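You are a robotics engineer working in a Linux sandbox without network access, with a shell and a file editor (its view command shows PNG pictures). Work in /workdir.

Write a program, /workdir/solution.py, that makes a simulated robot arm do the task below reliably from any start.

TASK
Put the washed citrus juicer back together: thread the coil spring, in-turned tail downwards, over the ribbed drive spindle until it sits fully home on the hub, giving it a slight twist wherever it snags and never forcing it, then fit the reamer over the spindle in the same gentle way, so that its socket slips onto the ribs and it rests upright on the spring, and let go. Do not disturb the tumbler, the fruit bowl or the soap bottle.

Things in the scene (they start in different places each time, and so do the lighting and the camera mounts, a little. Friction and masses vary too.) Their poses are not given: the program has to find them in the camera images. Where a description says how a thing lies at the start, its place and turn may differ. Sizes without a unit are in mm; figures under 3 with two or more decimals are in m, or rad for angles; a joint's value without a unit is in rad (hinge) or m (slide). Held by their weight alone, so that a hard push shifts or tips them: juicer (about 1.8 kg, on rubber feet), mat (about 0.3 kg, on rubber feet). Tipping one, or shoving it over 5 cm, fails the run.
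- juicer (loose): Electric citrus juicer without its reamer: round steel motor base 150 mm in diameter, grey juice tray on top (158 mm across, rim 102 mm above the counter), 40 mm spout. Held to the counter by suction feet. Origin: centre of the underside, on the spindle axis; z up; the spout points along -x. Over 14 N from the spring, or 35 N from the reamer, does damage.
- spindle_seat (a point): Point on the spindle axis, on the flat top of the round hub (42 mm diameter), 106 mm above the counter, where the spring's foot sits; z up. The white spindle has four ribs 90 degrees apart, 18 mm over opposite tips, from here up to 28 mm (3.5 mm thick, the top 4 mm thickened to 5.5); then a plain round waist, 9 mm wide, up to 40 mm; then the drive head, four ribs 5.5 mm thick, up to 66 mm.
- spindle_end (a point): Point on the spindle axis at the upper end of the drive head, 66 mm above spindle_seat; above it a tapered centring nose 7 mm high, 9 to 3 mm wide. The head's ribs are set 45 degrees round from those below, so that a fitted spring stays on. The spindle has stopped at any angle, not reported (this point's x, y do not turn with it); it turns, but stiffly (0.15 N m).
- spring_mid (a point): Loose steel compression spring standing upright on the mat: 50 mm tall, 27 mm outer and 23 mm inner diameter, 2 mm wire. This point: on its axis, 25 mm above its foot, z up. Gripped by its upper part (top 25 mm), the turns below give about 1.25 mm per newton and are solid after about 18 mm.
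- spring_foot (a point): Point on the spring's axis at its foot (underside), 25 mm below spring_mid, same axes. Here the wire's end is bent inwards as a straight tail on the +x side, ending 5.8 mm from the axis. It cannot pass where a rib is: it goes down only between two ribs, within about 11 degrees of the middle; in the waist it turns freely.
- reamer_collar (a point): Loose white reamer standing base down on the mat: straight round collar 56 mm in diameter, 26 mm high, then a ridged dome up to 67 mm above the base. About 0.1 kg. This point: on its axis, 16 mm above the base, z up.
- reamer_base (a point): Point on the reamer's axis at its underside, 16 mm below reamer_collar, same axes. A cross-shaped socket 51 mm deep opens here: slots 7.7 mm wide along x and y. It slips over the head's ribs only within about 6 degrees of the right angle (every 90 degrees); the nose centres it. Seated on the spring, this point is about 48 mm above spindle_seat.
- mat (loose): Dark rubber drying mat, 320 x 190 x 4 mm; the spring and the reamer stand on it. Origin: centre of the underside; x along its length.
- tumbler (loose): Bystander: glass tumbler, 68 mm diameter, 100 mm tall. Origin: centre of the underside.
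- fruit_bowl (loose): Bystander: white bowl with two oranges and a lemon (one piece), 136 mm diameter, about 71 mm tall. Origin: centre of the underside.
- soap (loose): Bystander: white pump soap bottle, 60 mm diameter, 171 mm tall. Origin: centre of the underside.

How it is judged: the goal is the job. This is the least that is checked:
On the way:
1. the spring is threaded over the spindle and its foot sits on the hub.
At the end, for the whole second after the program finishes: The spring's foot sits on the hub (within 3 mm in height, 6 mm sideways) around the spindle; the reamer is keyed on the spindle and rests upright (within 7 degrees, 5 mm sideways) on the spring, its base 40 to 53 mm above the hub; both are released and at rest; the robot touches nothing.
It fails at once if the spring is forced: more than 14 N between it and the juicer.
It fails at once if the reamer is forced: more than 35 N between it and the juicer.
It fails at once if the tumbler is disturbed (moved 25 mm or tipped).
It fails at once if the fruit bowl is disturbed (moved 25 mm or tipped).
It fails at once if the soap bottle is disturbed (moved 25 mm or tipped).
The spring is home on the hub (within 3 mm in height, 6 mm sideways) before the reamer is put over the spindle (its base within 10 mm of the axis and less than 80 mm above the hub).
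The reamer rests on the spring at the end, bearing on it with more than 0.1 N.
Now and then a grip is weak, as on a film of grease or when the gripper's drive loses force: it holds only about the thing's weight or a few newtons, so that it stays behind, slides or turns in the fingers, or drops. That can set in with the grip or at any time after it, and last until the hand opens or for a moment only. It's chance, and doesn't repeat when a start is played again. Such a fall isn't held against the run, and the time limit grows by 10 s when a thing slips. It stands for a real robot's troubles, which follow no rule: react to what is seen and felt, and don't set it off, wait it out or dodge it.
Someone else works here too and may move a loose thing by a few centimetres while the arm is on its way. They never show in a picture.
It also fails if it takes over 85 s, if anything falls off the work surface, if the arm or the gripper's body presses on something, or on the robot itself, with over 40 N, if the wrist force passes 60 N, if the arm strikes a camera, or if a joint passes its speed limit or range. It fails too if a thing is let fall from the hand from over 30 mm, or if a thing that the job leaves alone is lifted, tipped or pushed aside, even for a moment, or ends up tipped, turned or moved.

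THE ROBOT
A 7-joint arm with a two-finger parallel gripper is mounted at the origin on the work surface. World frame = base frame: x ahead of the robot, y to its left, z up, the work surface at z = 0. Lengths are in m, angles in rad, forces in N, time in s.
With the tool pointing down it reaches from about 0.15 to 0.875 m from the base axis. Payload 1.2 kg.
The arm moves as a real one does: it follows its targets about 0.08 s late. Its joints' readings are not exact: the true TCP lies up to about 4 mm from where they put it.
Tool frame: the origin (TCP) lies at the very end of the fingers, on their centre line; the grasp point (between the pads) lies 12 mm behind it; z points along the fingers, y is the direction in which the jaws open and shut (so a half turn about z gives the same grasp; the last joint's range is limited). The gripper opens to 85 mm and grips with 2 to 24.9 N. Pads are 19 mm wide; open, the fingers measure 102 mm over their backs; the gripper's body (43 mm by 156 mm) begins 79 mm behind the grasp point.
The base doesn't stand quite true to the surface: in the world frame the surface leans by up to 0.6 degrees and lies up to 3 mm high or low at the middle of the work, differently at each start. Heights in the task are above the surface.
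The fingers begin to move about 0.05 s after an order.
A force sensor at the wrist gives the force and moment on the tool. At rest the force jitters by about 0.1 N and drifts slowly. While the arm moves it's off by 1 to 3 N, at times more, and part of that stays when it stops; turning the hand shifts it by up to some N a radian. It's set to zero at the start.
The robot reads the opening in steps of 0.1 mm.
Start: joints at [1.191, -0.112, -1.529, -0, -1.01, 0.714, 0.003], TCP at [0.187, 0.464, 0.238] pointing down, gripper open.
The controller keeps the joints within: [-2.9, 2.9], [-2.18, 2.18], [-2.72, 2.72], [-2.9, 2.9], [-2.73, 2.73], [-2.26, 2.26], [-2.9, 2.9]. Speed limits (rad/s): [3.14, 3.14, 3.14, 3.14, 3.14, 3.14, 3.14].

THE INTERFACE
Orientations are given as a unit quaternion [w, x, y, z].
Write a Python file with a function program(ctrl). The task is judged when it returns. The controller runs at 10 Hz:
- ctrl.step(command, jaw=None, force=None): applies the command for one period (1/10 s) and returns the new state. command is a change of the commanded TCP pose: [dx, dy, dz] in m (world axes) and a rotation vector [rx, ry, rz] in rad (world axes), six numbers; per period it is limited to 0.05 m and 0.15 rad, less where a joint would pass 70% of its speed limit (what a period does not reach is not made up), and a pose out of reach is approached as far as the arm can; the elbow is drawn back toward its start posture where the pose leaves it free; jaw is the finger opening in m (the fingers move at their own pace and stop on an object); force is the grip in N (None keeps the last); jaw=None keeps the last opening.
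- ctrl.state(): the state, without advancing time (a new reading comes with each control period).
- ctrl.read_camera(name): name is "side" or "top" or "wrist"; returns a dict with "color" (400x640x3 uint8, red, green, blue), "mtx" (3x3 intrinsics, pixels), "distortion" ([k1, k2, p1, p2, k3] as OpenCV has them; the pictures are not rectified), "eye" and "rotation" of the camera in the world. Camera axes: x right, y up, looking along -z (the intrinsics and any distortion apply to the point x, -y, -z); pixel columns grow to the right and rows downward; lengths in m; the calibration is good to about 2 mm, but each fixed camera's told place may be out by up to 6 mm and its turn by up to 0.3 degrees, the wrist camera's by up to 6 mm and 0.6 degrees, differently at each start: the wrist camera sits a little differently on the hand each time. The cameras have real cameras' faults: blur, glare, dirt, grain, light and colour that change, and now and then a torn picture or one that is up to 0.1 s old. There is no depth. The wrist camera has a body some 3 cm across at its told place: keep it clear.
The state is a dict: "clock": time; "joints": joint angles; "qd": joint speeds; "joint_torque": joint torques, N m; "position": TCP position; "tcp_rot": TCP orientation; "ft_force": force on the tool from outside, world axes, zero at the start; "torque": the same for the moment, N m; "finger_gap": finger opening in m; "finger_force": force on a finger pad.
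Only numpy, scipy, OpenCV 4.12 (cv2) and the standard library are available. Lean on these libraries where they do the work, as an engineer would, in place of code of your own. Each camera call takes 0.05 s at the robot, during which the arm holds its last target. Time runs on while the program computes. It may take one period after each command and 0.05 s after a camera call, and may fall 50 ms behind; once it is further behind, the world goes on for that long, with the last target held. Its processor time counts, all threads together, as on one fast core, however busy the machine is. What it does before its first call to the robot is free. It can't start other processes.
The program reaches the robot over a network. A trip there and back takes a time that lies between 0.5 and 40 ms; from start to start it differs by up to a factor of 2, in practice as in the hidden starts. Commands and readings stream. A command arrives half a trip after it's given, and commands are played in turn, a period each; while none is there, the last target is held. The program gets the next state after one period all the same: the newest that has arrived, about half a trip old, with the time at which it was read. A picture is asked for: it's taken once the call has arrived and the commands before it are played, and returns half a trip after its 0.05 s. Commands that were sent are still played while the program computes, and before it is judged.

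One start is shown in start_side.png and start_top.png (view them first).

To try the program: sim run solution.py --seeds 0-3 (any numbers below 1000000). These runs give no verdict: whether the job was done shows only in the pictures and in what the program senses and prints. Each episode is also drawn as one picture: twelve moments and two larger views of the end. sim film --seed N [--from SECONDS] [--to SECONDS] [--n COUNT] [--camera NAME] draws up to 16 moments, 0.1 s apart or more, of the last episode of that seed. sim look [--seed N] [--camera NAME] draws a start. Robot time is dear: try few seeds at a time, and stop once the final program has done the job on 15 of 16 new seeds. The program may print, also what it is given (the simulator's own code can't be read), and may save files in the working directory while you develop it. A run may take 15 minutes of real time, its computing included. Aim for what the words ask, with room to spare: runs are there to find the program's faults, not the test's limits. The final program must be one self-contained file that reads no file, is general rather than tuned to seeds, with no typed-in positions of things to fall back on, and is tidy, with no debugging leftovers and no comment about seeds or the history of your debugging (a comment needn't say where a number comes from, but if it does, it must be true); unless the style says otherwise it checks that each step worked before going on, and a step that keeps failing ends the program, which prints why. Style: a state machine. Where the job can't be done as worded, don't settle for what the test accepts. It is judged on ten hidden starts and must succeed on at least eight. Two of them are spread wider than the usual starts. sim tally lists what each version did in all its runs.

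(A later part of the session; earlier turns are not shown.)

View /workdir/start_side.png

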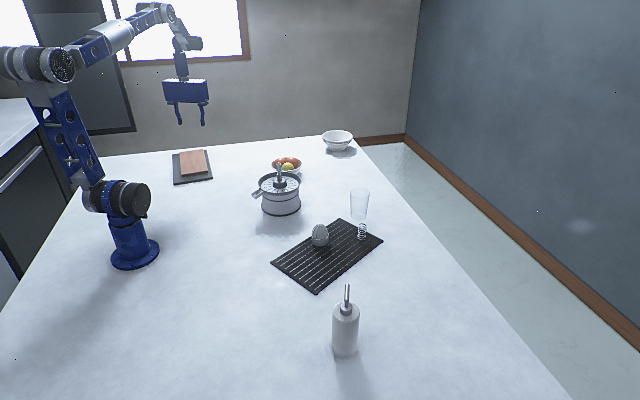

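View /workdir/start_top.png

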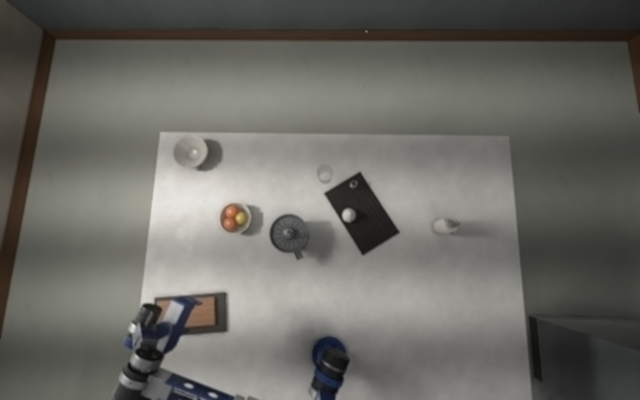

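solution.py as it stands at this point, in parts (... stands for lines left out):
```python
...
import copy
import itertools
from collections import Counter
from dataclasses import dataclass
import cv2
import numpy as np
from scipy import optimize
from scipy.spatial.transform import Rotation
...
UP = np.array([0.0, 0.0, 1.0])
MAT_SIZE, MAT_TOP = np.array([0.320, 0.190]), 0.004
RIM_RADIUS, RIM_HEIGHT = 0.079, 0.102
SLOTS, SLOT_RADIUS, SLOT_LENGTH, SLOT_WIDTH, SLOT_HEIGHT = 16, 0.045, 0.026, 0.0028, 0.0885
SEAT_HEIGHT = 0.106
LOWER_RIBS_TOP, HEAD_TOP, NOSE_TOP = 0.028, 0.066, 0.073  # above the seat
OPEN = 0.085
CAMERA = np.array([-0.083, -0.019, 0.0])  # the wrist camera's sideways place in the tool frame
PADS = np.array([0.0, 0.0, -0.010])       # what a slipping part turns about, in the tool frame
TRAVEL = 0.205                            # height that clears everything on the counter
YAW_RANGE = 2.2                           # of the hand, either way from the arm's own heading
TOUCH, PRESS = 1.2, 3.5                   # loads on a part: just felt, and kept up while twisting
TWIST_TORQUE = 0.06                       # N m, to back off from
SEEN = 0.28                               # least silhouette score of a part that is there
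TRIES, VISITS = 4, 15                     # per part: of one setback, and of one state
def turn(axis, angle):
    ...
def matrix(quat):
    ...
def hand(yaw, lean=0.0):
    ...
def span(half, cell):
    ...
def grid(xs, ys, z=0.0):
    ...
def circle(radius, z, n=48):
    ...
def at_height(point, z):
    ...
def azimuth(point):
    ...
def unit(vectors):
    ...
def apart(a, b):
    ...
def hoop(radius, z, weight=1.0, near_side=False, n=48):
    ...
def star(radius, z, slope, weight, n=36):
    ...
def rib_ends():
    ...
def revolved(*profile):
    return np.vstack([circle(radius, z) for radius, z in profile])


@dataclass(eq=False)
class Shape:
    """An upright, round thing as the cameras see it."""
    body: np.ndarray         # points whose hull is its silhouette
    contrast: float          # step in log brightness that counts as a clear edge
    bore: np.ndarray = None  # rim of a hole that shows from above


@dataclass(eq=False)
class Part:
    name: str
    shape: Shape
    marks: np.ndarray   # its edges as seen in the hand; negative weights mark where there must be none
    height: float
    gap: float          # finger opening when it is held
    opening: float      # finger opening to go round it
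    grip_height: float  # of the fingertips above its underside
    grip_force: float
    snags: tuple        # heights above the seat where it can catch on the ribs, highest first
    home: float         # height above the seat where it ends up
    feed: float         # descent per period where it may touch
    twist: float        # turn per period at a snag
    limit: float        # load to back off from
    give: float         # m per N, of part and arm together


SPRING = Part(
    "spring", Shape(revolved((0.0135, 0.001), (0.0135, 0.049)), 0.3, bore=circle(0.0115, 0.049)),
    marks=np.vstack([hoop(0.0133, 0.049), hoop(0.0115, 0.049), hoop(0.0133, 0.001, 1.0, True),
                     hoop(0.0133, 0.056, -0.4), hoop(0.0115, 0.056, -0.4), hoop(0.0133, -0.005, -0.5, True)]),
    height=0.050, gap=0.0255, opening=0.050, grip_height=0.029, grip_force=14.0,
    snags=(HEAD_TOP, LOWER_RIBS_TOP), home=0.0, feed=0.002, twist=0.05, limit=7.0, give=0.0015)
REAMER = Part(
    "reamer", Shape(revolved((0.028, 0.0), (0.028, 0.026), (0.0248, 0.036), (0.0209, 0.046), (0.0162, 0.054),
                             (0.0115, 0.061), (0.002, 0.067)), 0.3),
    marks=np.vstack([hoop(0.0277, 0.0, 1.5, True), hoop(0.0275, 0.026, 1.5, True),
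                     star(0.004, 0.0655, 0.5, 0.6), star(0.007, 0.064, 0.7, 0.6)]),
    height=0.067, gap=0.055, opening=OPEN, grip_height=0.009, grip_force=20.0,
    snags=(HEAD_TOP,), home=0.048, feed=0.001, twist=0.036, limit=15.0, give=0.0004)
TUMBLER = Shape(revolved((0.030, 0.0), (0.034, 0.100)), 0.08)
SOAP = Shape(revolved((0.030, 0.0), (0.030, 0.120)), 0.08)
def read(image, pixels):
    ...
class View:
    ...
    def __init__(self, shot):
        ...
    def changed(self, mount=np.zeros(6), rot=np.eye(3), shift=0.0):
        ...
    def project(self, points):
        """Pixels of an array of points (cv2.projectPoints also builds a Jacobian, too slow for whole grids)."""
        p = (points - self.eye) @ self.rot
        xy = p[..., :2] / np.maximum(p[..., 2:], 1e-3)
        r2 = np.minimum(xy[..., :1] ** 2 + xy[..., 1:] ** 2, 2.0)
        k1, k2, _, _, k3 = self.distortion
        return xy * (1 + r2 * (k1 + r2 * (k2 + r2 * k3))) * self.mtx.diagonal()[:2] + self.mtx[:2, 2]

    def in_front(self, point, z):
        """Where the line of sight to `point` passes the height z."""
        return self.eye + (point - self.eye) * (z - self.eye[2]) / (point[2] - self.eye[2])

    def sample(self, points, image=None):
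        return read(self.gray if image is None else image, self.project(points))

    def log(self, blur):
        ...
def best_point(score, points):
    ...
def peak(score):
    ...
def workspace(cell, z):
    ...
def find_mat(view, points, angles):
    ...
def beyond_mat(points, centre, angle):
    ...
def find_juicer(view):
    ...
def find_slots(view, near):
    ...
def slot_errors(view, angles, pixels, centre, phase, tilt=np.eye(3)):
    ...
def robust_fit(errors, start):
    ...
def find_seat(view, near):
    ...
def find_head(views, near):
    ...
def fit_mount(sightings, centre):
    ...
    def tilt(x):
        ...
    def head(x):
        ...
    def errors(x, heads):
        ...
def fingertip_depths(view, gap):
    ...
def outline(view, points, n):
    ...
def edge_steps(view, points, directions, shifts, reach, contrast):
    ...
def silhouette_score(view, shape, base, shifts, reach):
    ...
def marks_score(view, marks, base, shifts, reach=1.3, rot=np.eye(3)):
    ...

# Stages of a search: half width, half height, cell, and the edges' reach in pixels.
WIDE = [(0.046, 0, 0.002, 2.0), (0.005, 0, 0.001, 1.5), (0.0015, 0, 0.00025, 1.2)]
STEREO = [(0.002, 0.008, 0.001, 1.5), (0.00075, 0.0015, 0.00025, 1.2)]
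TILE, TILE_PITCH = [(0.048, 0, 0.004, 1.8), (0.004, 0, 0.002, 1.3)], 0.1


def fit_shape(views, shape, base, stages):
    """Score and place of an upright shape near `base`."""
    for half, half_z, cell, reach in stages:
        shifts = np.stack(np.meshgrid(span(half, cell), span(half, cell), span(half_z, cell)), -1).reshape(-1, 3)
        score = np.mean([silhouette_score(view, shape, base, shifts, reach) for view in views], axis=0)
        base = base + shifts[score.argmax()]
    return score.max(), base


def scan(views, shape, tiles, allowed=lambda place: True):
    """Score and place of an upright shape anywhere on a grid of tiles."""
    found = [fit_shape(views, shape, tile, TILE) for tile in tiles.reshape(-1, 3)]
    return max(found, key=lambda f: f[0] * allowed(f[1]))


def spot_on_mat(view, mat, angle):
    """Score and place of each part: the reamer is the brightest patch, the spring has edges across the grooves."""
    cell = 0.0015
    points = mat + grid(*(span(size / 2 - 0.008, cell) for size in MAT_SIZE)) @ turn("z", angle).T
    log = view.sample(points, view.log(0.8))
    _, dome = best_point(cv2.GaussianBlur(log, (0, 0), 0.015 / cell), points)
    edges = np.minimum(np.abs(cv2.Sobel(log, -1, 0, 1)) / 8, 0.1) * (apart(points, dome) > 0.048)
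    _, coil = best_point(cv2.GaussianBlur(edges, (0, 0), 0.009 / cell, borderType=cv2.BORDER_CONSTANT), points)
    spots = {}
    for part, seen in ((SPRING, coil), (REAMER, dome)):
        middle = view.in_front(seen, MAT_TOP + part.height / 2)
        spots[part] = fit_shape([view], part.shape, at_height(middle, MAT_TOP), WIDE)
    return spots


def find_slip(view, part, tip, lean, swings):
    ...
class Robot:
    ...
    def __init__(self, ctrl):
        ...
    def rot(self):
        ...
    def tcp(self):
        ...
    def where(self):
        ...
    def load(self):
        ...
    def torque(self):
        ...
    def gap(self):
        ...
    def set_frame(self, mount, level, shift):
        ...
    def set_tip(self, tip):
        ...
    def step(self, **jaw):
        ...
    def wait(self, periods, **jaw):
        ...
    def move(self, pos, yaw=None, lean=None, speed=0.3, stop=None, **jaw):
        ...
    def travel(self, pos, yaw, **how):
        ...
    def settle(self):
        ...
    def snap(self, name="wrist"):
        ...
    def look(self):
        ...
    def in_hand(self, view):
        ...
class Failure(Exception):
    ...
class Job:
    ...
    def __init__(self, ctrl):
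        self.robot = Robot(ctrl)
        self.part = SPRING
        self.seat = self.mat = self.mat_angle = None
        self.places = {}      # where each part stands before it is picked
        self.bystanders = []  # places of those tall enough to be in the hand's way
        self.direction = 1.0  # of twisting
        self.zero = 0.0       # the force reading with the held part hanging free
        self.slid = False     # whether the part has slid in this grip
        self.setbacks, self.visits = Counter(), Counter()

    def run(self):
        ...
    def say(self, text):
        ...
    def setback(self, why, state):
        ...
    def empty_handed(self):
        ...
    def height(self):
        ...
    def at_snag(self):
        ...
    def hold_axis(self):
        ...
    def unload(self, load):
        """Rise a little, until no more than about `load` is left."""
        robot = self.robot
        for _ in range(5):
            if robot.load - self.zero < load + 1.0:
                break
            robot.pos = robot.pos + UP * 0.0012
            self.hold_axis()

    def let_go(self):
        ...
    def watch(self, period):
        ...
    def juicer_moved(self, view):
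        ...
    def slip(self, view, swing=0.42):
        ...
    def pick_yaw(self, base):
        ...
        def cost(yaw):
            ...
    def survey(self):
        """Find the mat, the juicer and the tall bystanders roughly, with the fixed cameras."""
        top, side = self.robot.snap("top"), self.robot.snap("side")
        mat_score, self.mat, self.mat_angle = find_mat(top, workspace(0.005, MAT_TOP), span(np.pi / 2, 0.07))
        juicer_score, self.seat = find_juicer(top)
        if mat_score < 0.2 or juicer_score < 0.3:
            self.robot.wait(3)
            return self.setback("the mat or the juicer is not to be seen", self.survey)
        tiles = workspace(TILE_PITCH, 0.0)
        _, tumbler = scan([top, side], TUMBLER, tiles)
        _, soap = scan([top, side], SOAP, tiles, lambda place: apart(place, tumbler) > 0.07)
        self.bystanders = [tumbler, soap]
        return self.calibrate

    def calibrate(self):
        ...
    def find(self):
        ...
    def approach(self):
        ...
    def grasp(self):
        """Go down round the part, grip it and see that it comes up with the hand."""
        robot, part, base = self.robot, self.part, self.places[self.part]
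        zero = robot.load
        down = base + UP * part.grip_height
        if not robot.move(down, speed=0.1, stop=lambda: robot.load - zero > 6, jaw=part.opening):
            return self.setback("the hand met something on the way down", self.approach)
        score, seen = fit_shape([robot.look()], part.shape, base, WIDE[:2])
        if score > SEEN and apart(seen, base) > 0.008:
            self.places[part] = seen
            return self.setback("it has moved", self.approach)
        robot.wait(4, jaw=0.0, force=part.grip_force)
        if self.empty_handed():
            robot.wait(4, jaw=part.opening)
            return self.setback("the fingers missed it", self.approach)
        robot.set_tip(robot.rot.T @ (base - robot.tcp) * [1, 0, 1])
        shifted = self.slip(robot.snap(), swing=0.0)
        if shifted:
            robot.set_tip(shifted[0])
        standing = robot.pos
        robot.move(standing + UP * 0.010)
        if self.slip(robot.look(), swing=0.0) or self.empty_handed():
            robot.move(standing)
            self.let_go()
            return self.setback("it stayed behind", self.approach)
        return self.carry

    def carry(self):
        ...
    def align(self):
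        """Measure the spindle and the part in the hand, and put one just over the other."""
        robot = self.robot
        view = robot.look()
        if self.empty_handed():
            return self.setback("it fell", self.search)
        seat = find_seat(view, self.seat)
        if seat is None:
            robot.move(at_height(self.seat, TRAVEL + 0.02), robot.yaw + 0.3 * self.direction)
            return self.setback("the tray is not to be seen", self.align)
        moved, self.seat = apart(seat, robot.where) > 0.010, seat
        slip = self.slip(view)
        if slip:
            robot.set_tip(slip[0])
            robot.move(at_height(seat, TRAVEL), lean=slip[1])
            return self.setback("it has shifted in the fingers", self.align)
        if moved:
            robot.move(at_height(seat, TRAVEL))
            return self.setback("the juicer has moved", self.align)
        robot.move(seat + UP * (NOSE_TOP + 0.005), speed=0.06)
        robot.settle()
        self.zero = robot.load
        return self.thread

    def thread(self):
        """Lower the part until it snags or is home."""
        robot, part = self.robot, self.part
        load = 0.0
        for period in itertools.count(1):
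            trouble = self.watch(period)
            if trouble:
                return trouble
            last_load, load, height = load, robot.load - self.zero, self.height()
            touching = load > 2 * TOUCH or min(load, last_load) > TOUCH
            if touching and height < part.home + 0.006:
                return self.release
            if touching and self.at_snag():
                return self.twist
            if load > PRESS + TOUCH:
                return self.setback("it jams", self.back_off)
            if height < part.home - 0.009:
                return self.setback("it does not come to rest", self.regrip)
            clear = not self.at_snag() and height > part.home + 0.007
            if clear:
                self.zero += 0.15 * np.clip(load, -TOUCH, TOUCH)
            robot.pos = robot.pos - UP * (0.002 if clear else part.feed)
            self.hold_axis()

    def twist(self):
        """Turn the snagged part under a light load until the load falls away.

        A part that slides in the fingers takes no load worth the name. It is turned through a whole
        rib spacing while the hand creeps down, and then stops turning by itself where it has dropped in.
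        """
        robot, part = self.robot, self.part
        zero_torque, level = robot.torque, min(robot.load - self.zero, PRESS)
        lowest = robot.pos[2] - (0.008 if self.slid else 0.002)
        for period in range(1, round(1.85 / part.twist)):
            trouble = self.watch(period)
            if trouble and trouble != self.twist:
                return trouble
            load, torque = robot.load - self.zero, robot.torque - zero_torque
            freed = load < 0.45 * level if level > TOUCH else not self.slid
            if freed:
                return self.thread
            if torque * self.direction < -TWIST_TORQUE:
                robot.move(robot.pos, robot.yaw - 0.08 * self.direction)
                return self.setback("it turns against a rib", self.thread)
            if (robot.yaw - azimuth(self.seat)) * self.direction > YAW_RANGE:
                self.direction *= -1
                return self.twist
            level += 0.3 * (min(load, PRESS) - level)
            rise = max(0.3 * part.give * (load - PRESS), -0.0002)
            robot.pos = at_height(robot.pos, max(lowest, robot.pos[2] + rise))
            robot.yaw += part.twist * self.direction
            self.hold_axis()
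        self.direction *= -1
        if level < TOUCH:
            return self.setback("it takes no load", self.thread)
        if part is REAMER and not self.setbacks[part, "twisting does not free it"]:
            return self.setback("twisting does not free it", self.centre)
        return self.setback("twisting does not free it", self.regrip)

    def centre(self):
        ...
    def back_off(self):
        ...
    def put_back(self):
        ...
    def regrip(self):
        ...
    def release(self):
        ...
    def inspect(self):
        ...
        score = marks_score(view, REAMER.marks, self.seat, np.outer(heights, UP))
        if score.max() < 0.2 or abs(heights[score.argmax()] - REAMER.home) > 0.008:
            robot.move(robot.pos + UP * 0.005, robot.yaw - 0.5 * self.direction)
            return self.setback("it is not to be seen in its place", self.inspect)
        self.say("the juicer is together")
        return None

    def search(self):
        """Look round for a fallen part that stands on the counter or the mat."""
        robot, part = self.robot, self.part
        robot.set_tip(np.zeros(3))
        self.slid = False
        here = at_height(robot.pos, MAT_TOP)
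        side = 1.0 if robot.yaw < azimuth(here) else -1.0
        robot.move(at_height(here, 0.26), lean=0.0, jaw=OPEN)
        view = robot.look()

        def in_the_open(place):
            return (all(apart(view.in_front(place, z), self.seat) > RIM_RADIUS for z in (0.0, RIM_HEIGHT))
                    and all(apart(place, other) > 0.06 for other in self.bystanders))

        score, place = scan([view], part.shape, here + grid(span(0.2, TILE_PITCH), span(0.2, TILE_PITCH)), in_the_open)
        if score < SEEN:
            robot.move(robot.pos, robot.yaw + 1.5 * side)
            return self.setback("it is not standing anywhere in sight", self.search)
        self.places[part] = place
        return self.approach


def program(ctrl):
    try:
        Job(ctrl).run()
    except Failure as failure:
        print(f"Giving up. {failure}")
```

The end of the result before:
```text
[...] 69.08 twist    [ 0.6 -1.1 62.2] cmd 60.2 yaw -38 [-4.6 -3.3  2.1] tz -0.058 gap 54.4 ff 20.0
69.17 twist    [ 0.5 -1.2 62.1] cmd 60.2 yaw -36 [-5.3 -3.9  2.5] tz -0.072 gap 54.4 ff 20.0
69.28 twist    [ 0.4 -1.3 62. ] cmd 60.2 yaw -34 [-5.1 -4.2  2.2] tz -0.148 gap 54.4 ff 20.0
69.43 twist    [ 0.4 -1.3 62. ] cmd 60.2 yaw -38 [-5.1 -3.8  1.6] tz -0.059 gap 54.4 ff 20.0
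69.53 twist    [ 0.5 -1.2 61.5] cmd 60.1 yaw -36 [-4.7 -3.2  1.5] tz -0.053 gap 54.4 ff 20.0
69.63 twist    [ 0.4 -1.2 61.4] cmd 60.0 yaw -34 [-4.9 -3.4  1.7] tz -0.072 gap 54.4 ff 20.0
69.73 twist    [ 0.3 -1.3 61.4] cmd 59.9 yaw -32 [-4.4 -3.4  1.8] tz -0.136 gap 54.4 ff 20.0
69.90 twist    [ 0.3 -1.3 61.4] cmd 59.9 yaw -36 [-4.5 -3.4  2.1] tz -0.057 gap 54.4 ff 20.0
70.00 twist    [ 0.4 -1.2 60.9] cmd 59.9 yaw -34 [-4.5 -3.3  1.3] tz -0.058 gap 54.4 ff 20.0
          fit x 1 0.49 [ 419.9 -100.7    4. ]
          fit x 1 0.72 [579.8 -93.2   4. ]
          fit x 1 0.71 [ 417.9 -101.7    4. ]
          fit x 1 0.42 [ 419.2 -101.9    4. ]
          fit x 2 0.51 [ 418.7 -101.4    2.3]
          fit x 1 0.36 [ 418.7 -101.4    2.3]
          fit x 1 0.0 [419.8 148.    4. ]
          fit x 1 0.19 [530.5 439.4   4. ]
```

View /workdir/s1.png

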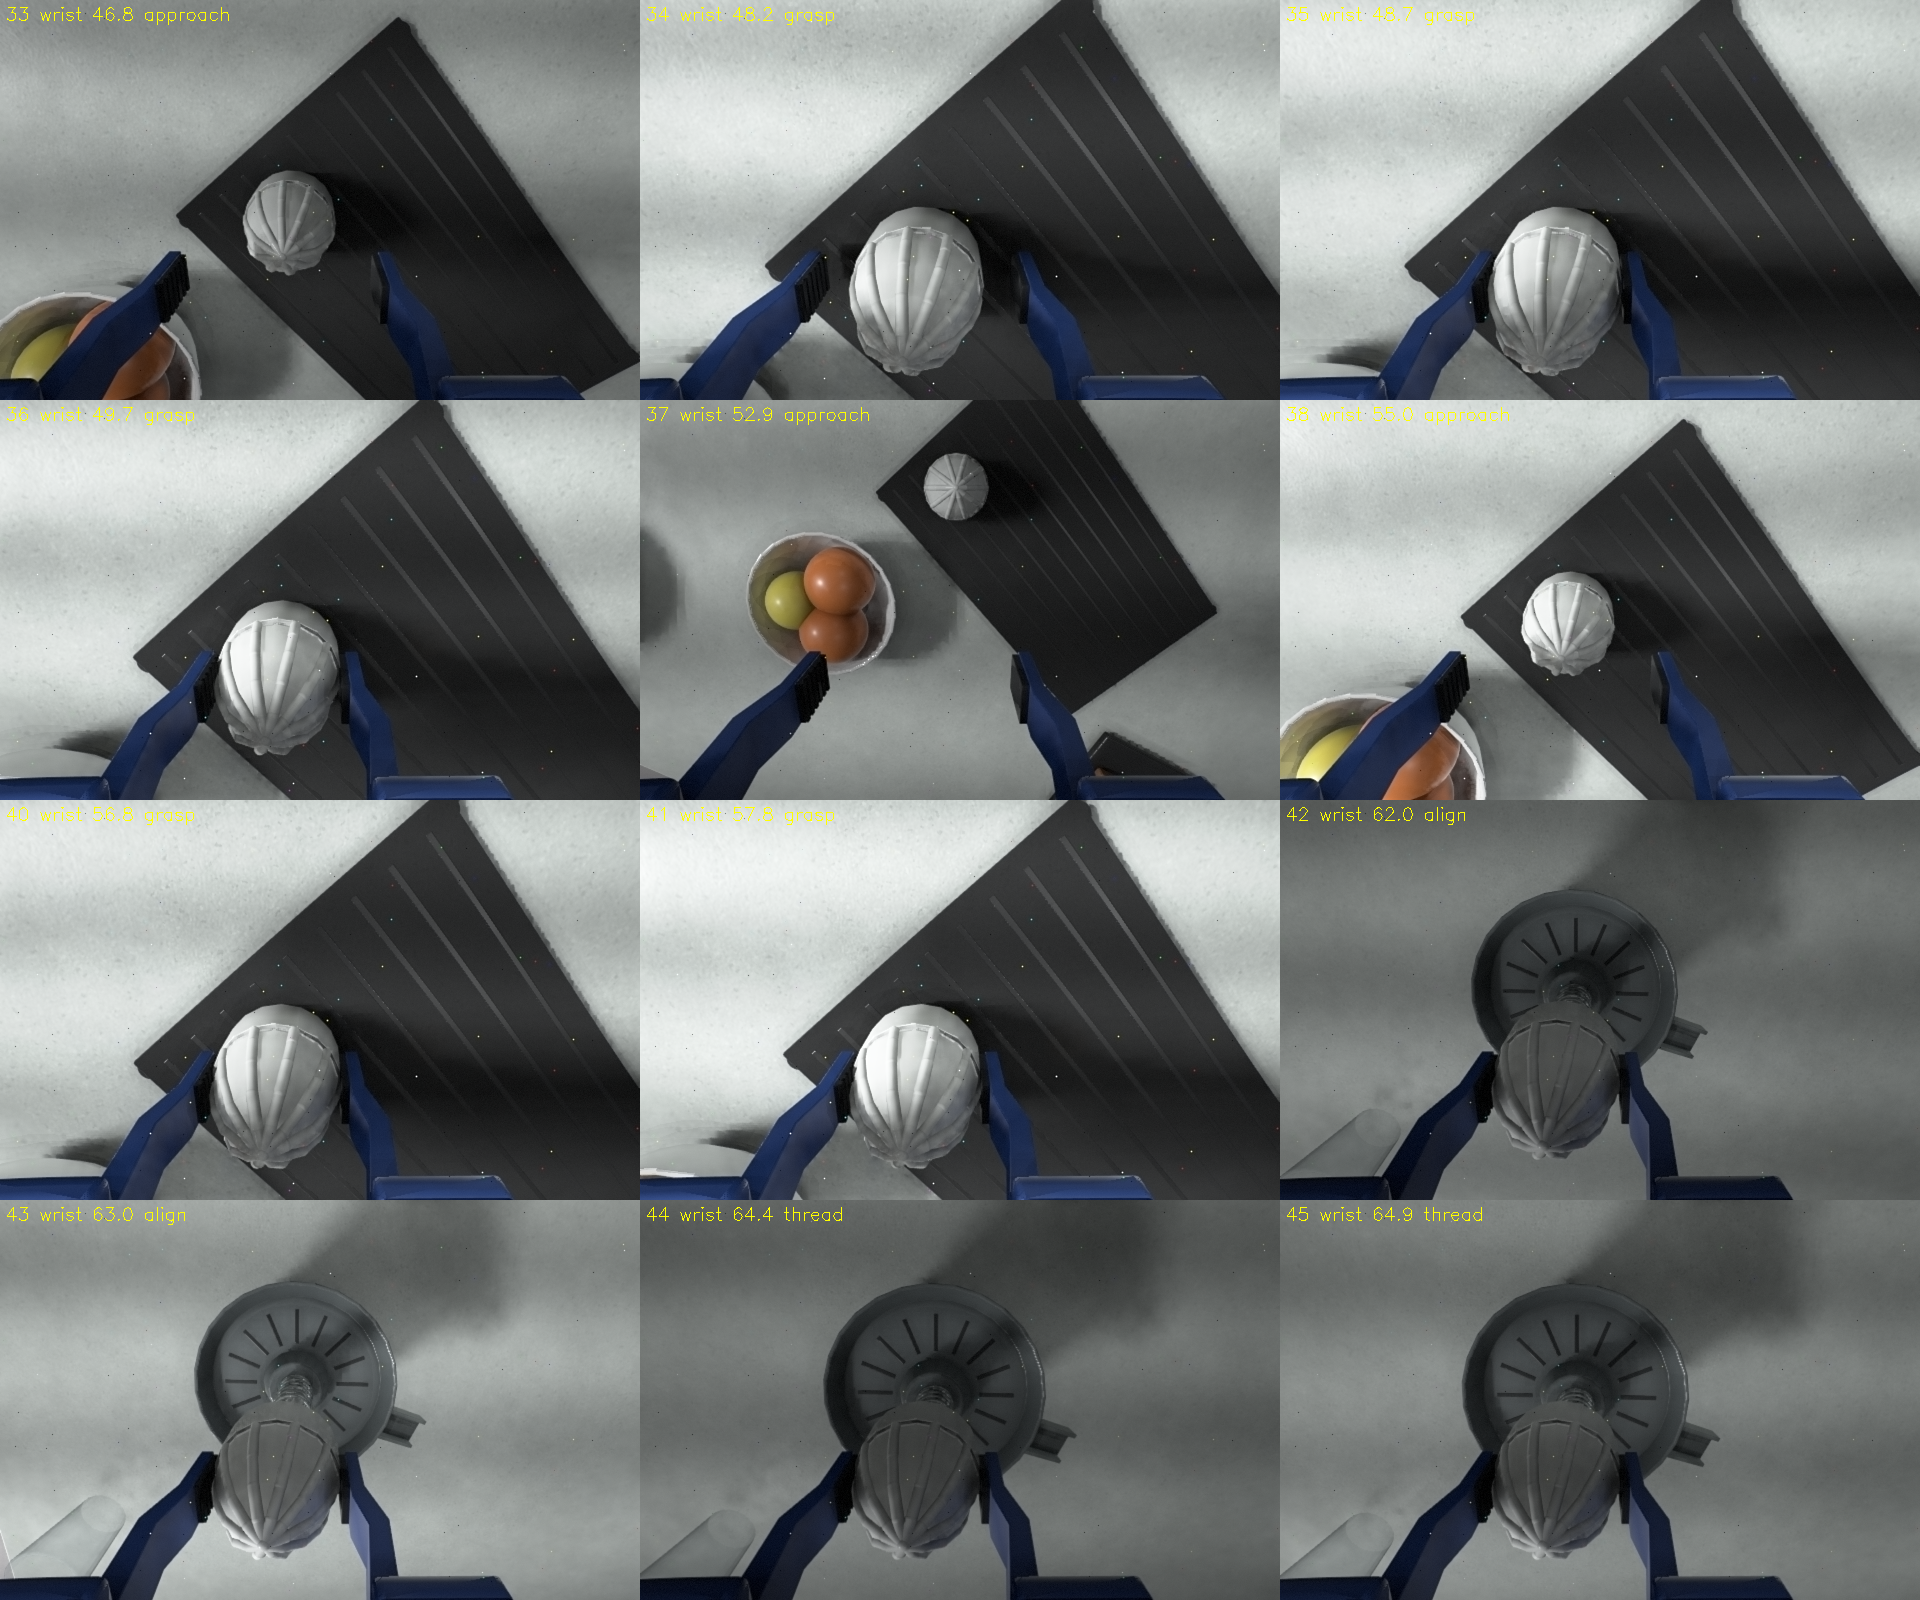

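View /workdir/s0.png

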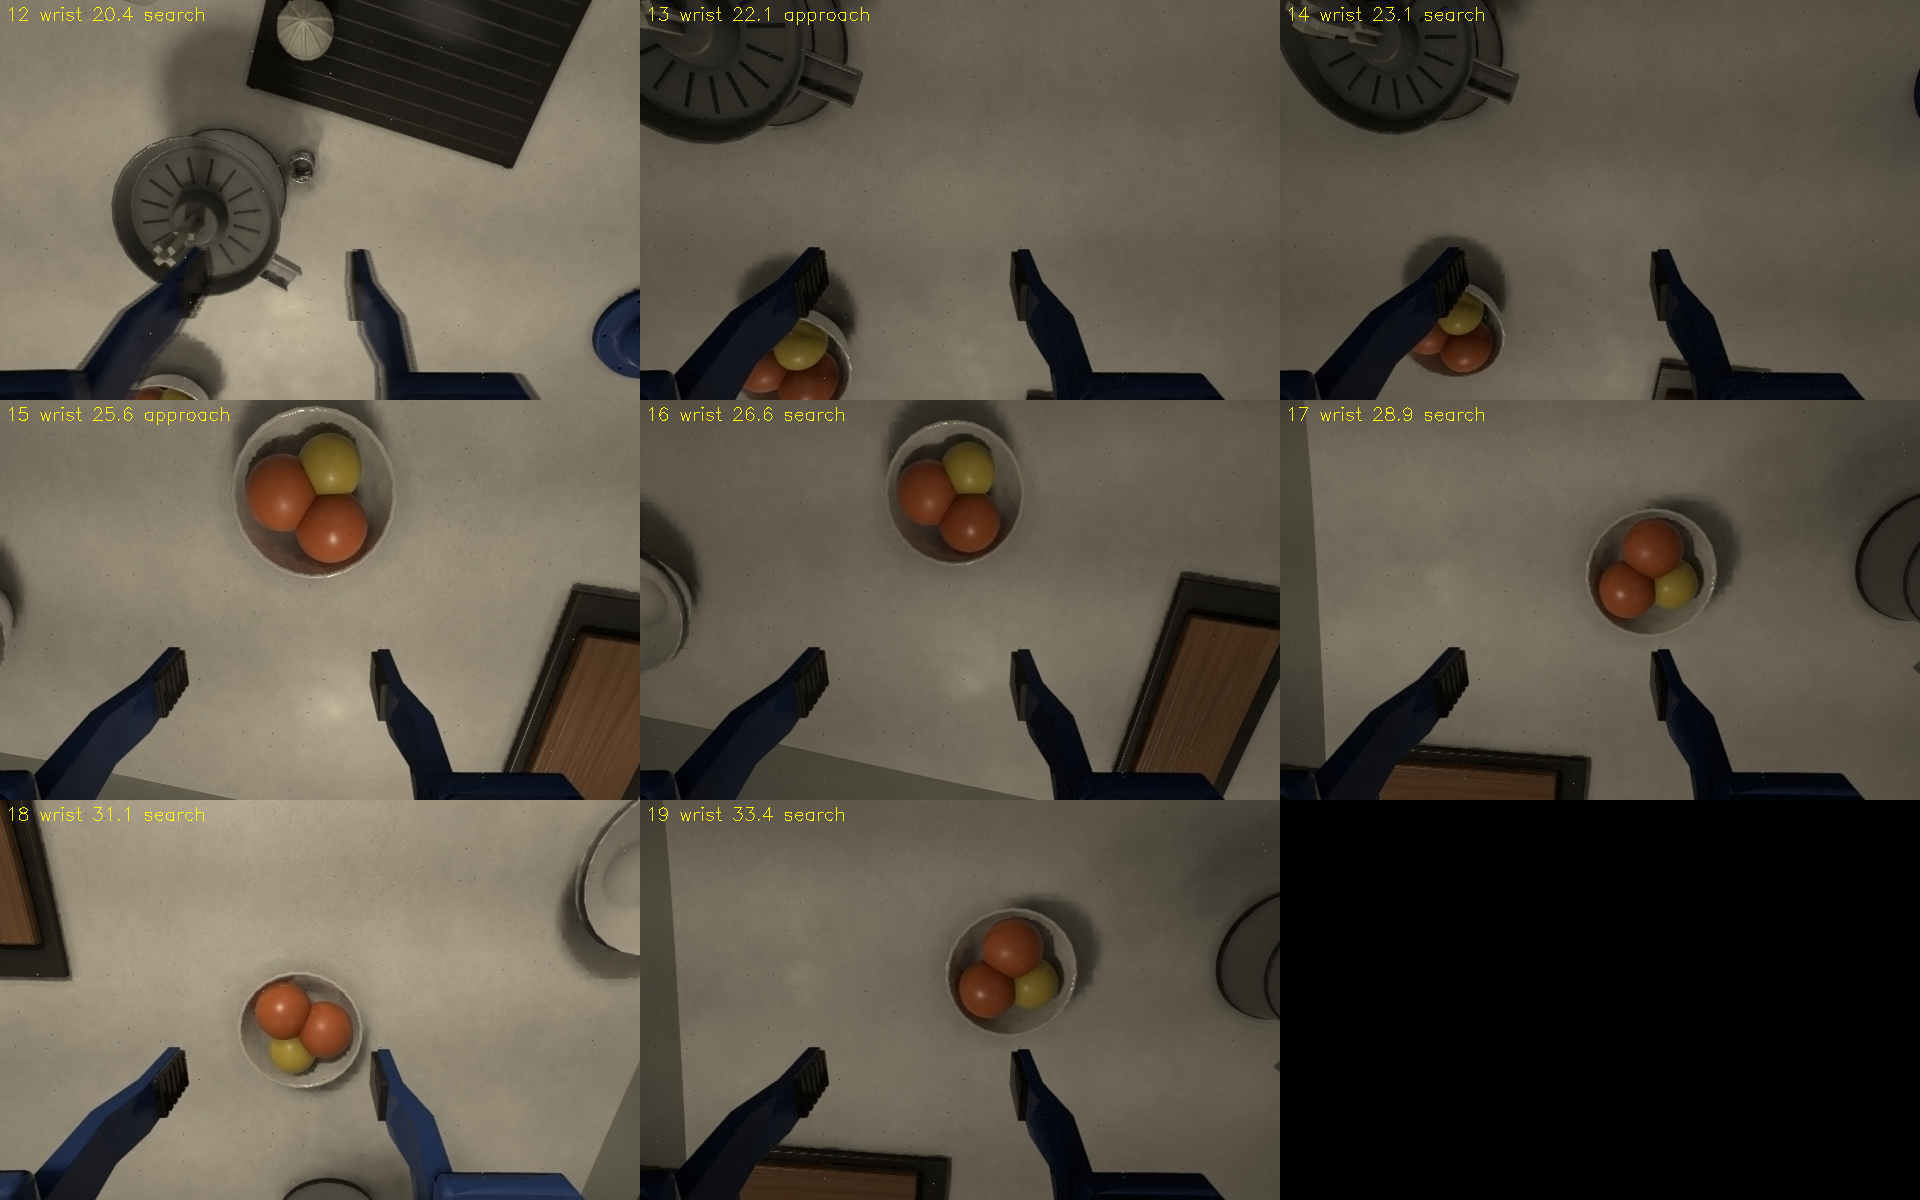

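```bash
cd /workdir; python3 - <<'E'
s=open('solution.py').read()
def rep(a,b):
    global s
    assert s.count(a)==1,(s.count(a),a)
    s=s.replace(a,b)
def between(a,b,new):
    global s
    i=s.index(a); j=s.index(b,i); s=s[:i]+new+s[j:]
between("def fit_shape(","def spot_on_mat",'''def fit_shape(views, shape, base, stages, allowed=None):
    """Score and place of an upright shape near `base`, among the places that `allowed` lets through."""
    for half, half_z, cell, reach in stages:
        shifts = np.stack(np.meshgrid(span(half, cell), span(half, cell), span(half_z, cell)), -1).reshape(-1, 3)
        score = np.mean([silhouette_score(view, shape, base, shifts, reach) for view in views], axis=0)
        if allowed:
            score *= allowed(base + shifts)
        base = base + shifts[score.argmax()]
    return score.max(), base


def scan(views, shape, tiles, allowed=None):
    """Score and place of an upright shape anywhere on a grid of tiles."""
    return max((fit_shape(views, shape, tile, TILE, allowed) for tile in tiles.reshape(-1, 3)), key=lambda f: f[0])


''')
rep("lambda place: apart(place, tumbler)","lambda places: apart(places, tumbler)")
rep('''    def in_front(self, point, z):
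        """Where the line of sight to `point` passes the height z."""
        return self.eye + (point - self.eye) * (z - self.eye[2]) / (point[2] - self.eye[2])''','''    def in_front(self, points, z):
        """Where the lines of sight to the points pass the height z."""
        return self.eye + (points - self.eye) * (z - self.eye[2]) / (points[..., 2:] - self.eye[2])''')
between("    def search(self):","def program(",'''    def search(self):
        """Look round the place where the part was lost, for it standing on the counter or the mat."""
        robot, part = self.robot, self.part
        self.let_go()
        if self.lost_at is None:
            self.lost_at, self.ruled_out = at_height(robot.pos, MAT_TOP), list(self.bystanders)
        robot.travel(at_height(self.lost_at, 0.26), robot.yaw, lean=0.0, jaw=OPEN)
        view = robot.look()
        fingertips = view.project(robot.tcp)[1]

        def in_the_open(places):
            column, row = view.project(places + UP * part.height / 2).T
            clear = (column > 20) & (column < view.gray.shape[1] - 20) & (row > 15) & (row < fingertips - 35)
            for z in (0.0, RIM_HEIGHT / 2, RIM_HEIGHT):
                clear &= apart(view.in_front(places, z), self.seat) > RIM_RADIUS
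            for other in self.ruled_out:
                clear &= apart(places, other) > 0.04
            return clear

        tiles = self.lost_at + grid(span(0.3, TILE_PITCH), span(0.3, TILE_PITCH))
        score, place = scan([view], part.shape, tiles, in_the_open)
        if score < SEEN:
            yaws = azimuth(self.lost_at) + np.array([-2.0, -0.7, 0.7, 2.0])
            robot.move(robot.pos, yaws[(np.abs(yaws - robot.yaw).argmin() + 1) % len(yaws)])
            return self.setback("it is not standing anywhere in sight", self.search)
        self.places[part] = place
        self.ruled_out.append(place)
        return self.approach


''')
rep('''        self.direction = 1.0  # of twisting
''','''        self.lost_at = None   # where the hand was when a part went missing
        self.ruled_out = []   # places that the search for it passes over
        self.direction = 1.0  # of twisting
        self.keyed = False    # whether twisting has met a rib's flank at this snag
''')
rep('''        robot, part, base = self.robot, self.part, self.places[self.part]
        zero = robot.load
''','''        robot, part, base = self.robot, self.part, self.places[self.part]
        self.lost_at, zero = None, robot.load
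''')
rep('''        if self.slip(robot.look(), swing=0.0) or self.empty_handed():
            robot.move(standing)
            self.let_go()
            return self.setback("it stayed behind", self.approach)
''','''        slipped = self.slip(robot.look(), swing=0.0) or self.empty_handed()
        if slipped or robot.state["finger_force"] < 0.9 * part.grip_force:
            robot.move(standing, speed=0.03)
            robot.wait(1)
            self.let_go()
            return self.setback("the grip is weak", self.approach)
''')
rep('''        self.zero = robot.load
        return self.thread
''','''        self.zero, self.keyed = robot.load, False
        return self.thread
''')
between("            if touching and self.at_snag():","    def twist(self)",'''            if touching and self.at_snag() and not self.keyed:
                return self.twist
            if height < part.home - 0.009:
                return self.setback("it does not come to rest", self.regrip)
            clear = not self.at_snag() and height > part.home + 0.007
            if clear:
                self.zero += 0.15 * np.clip(load, -TOUCH, TOUCH) * (load < 2 * TOUCH)
                self.keyed = False
            robot.pos = at_height(self.seat, robot.pos[2] - (0.002 if clear and not touching else part.feed))
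            robot.step()

''')
rep('''                robot.move(robot.pos, robot.yaw - 0.08 * self.direction)
''','''                robot.move(robot.pos, robot.yaw - 0.12 * self.direction)
                self.keyed = True
''')
rep("limit=7.0","limit=6.5"); rep("limit=15.0","limit=12.0")
rep('''            robot.pos = robot.pos + UP * 0.0012
            self.hold_axis()''','''            robot.pos = robot.pos + UP * 0.0012
            robot.step()''')
rep('''            self.hold_axis()
        self.direction *= -1''','''            self.hold_axis()
        self.direction *= -1''')
open('solution.py','w').write(s)
E
cat > t10.py <<'E'
exec(open('solution.py').read()); exec(open('load.py').read())
import time
for f in ('out_d.txt','oE.txt'):
 for blk,out,log in episodes(f):
    S=[o for o in out if 'search' in o[0] and o[2] is not None]
    seat=find_seat(out[5][1] if 'calibrate' in out[5][0] else out[4][1],out[4][4])
    for o in S[:3]:
      for part in (SPRING,REAMER):
        view=o[1]; fingertips=view.project(o[4])[1]
        def ok(places):
            column, row = view.project(places + UP * part.height / 2).T
            clear = (column > 20) & (column < view.gray.shape[1] - 20) & (row > 15) & (row < fingertips - 35)
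            for z in (0.0, RIM_HEIGHT / 2, RIM_HEIGHT):
                clear &= apart(view.in_front(places, z), seat) > RIM_RADIUS
            return clear
        t=time.time(); s,p=scan([view],part.shape,at_height(o[4],.004)+grid(span(.3,.1),span(.3,.1)),ok)
        print(blk[:8],o[0],part.name,round(float(s),2),view.project(p).round(),round(time.time()-t,2),round(fingertips))
E
python3 t10.py
```

```text
seed 14: 10 wrist 21.4 search spring 0.3 [313. 169.] 0.75 276
seed 14: 10 wrist 21.4 search reamer 0.12 [69. 89.] 0.51 276
seed 14: 15 wrist 33.7 search spring 0.33 [326. 223.] 0.78 276
seed 14: 15 wrist 33.7 search reamer 0.24 [241. 186.] 0.51 276
seed 15: 10 wrist 19.1 search spring 0.44 [299. 166.] 0.72 272
seed 15: 10 wrist 19.1 search reamer 0.6 [374. 193.] 0.39 272
seed 15: 15 wrist 30.5 search spring 0.47 [349. 106.] 0.73 272
seed 15: 15 wrist 30.5 search reamer 0.16 [112. 164.] 0.52 272
seed 16: 10 wrist 22.7 search spring 0.14 [367. 133.] 0.54 279
seed 16: 10 wrist 22.7 search reamer 0.17 [172. 145.] 0.36 279
seed 16: 15 wrist 35.1 search spring 0.16 [383. 123.] 0.52 279
seed 16: 15 wrist 35.1 search reamer 0.16 [191. 156.] 0.37 279
seed 17: 10 wrist 19.0 search spring 0.24 [300. 166.] 0.52 267
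seed 17: 10 wrist 19.0 search reamer 0.57 [304.  31.] 0.36 267
seed 17: 15 wrist 28.6 search spring 0.2 [364. 160.] 0.52 267
seed 17: 15 wrist 28.6 search reamer 0.14 [548. 159.] 0.36 267
seed 17: 12 wrist 20.4 search spring 0.26 [304. 160.] 0.53 267
seed 17: 12 wrist 20.4 search reamer 0.57 [306.  34.] 0.37 267
seed 17: 14 wrist 23.1 search spring 0.11 [172. 131.] 0.55 267
seed 17: 14 wrist 23.1 search reamer 0.11 [167. 146.] 0.37 267
seed 17: 16 wrist 26.6 search spring 0.2 [324.  80.] 0.52 267
seed 17: 16 wrist 26.6 search reamer 0.36 [330. 123.] 0.35 267
```

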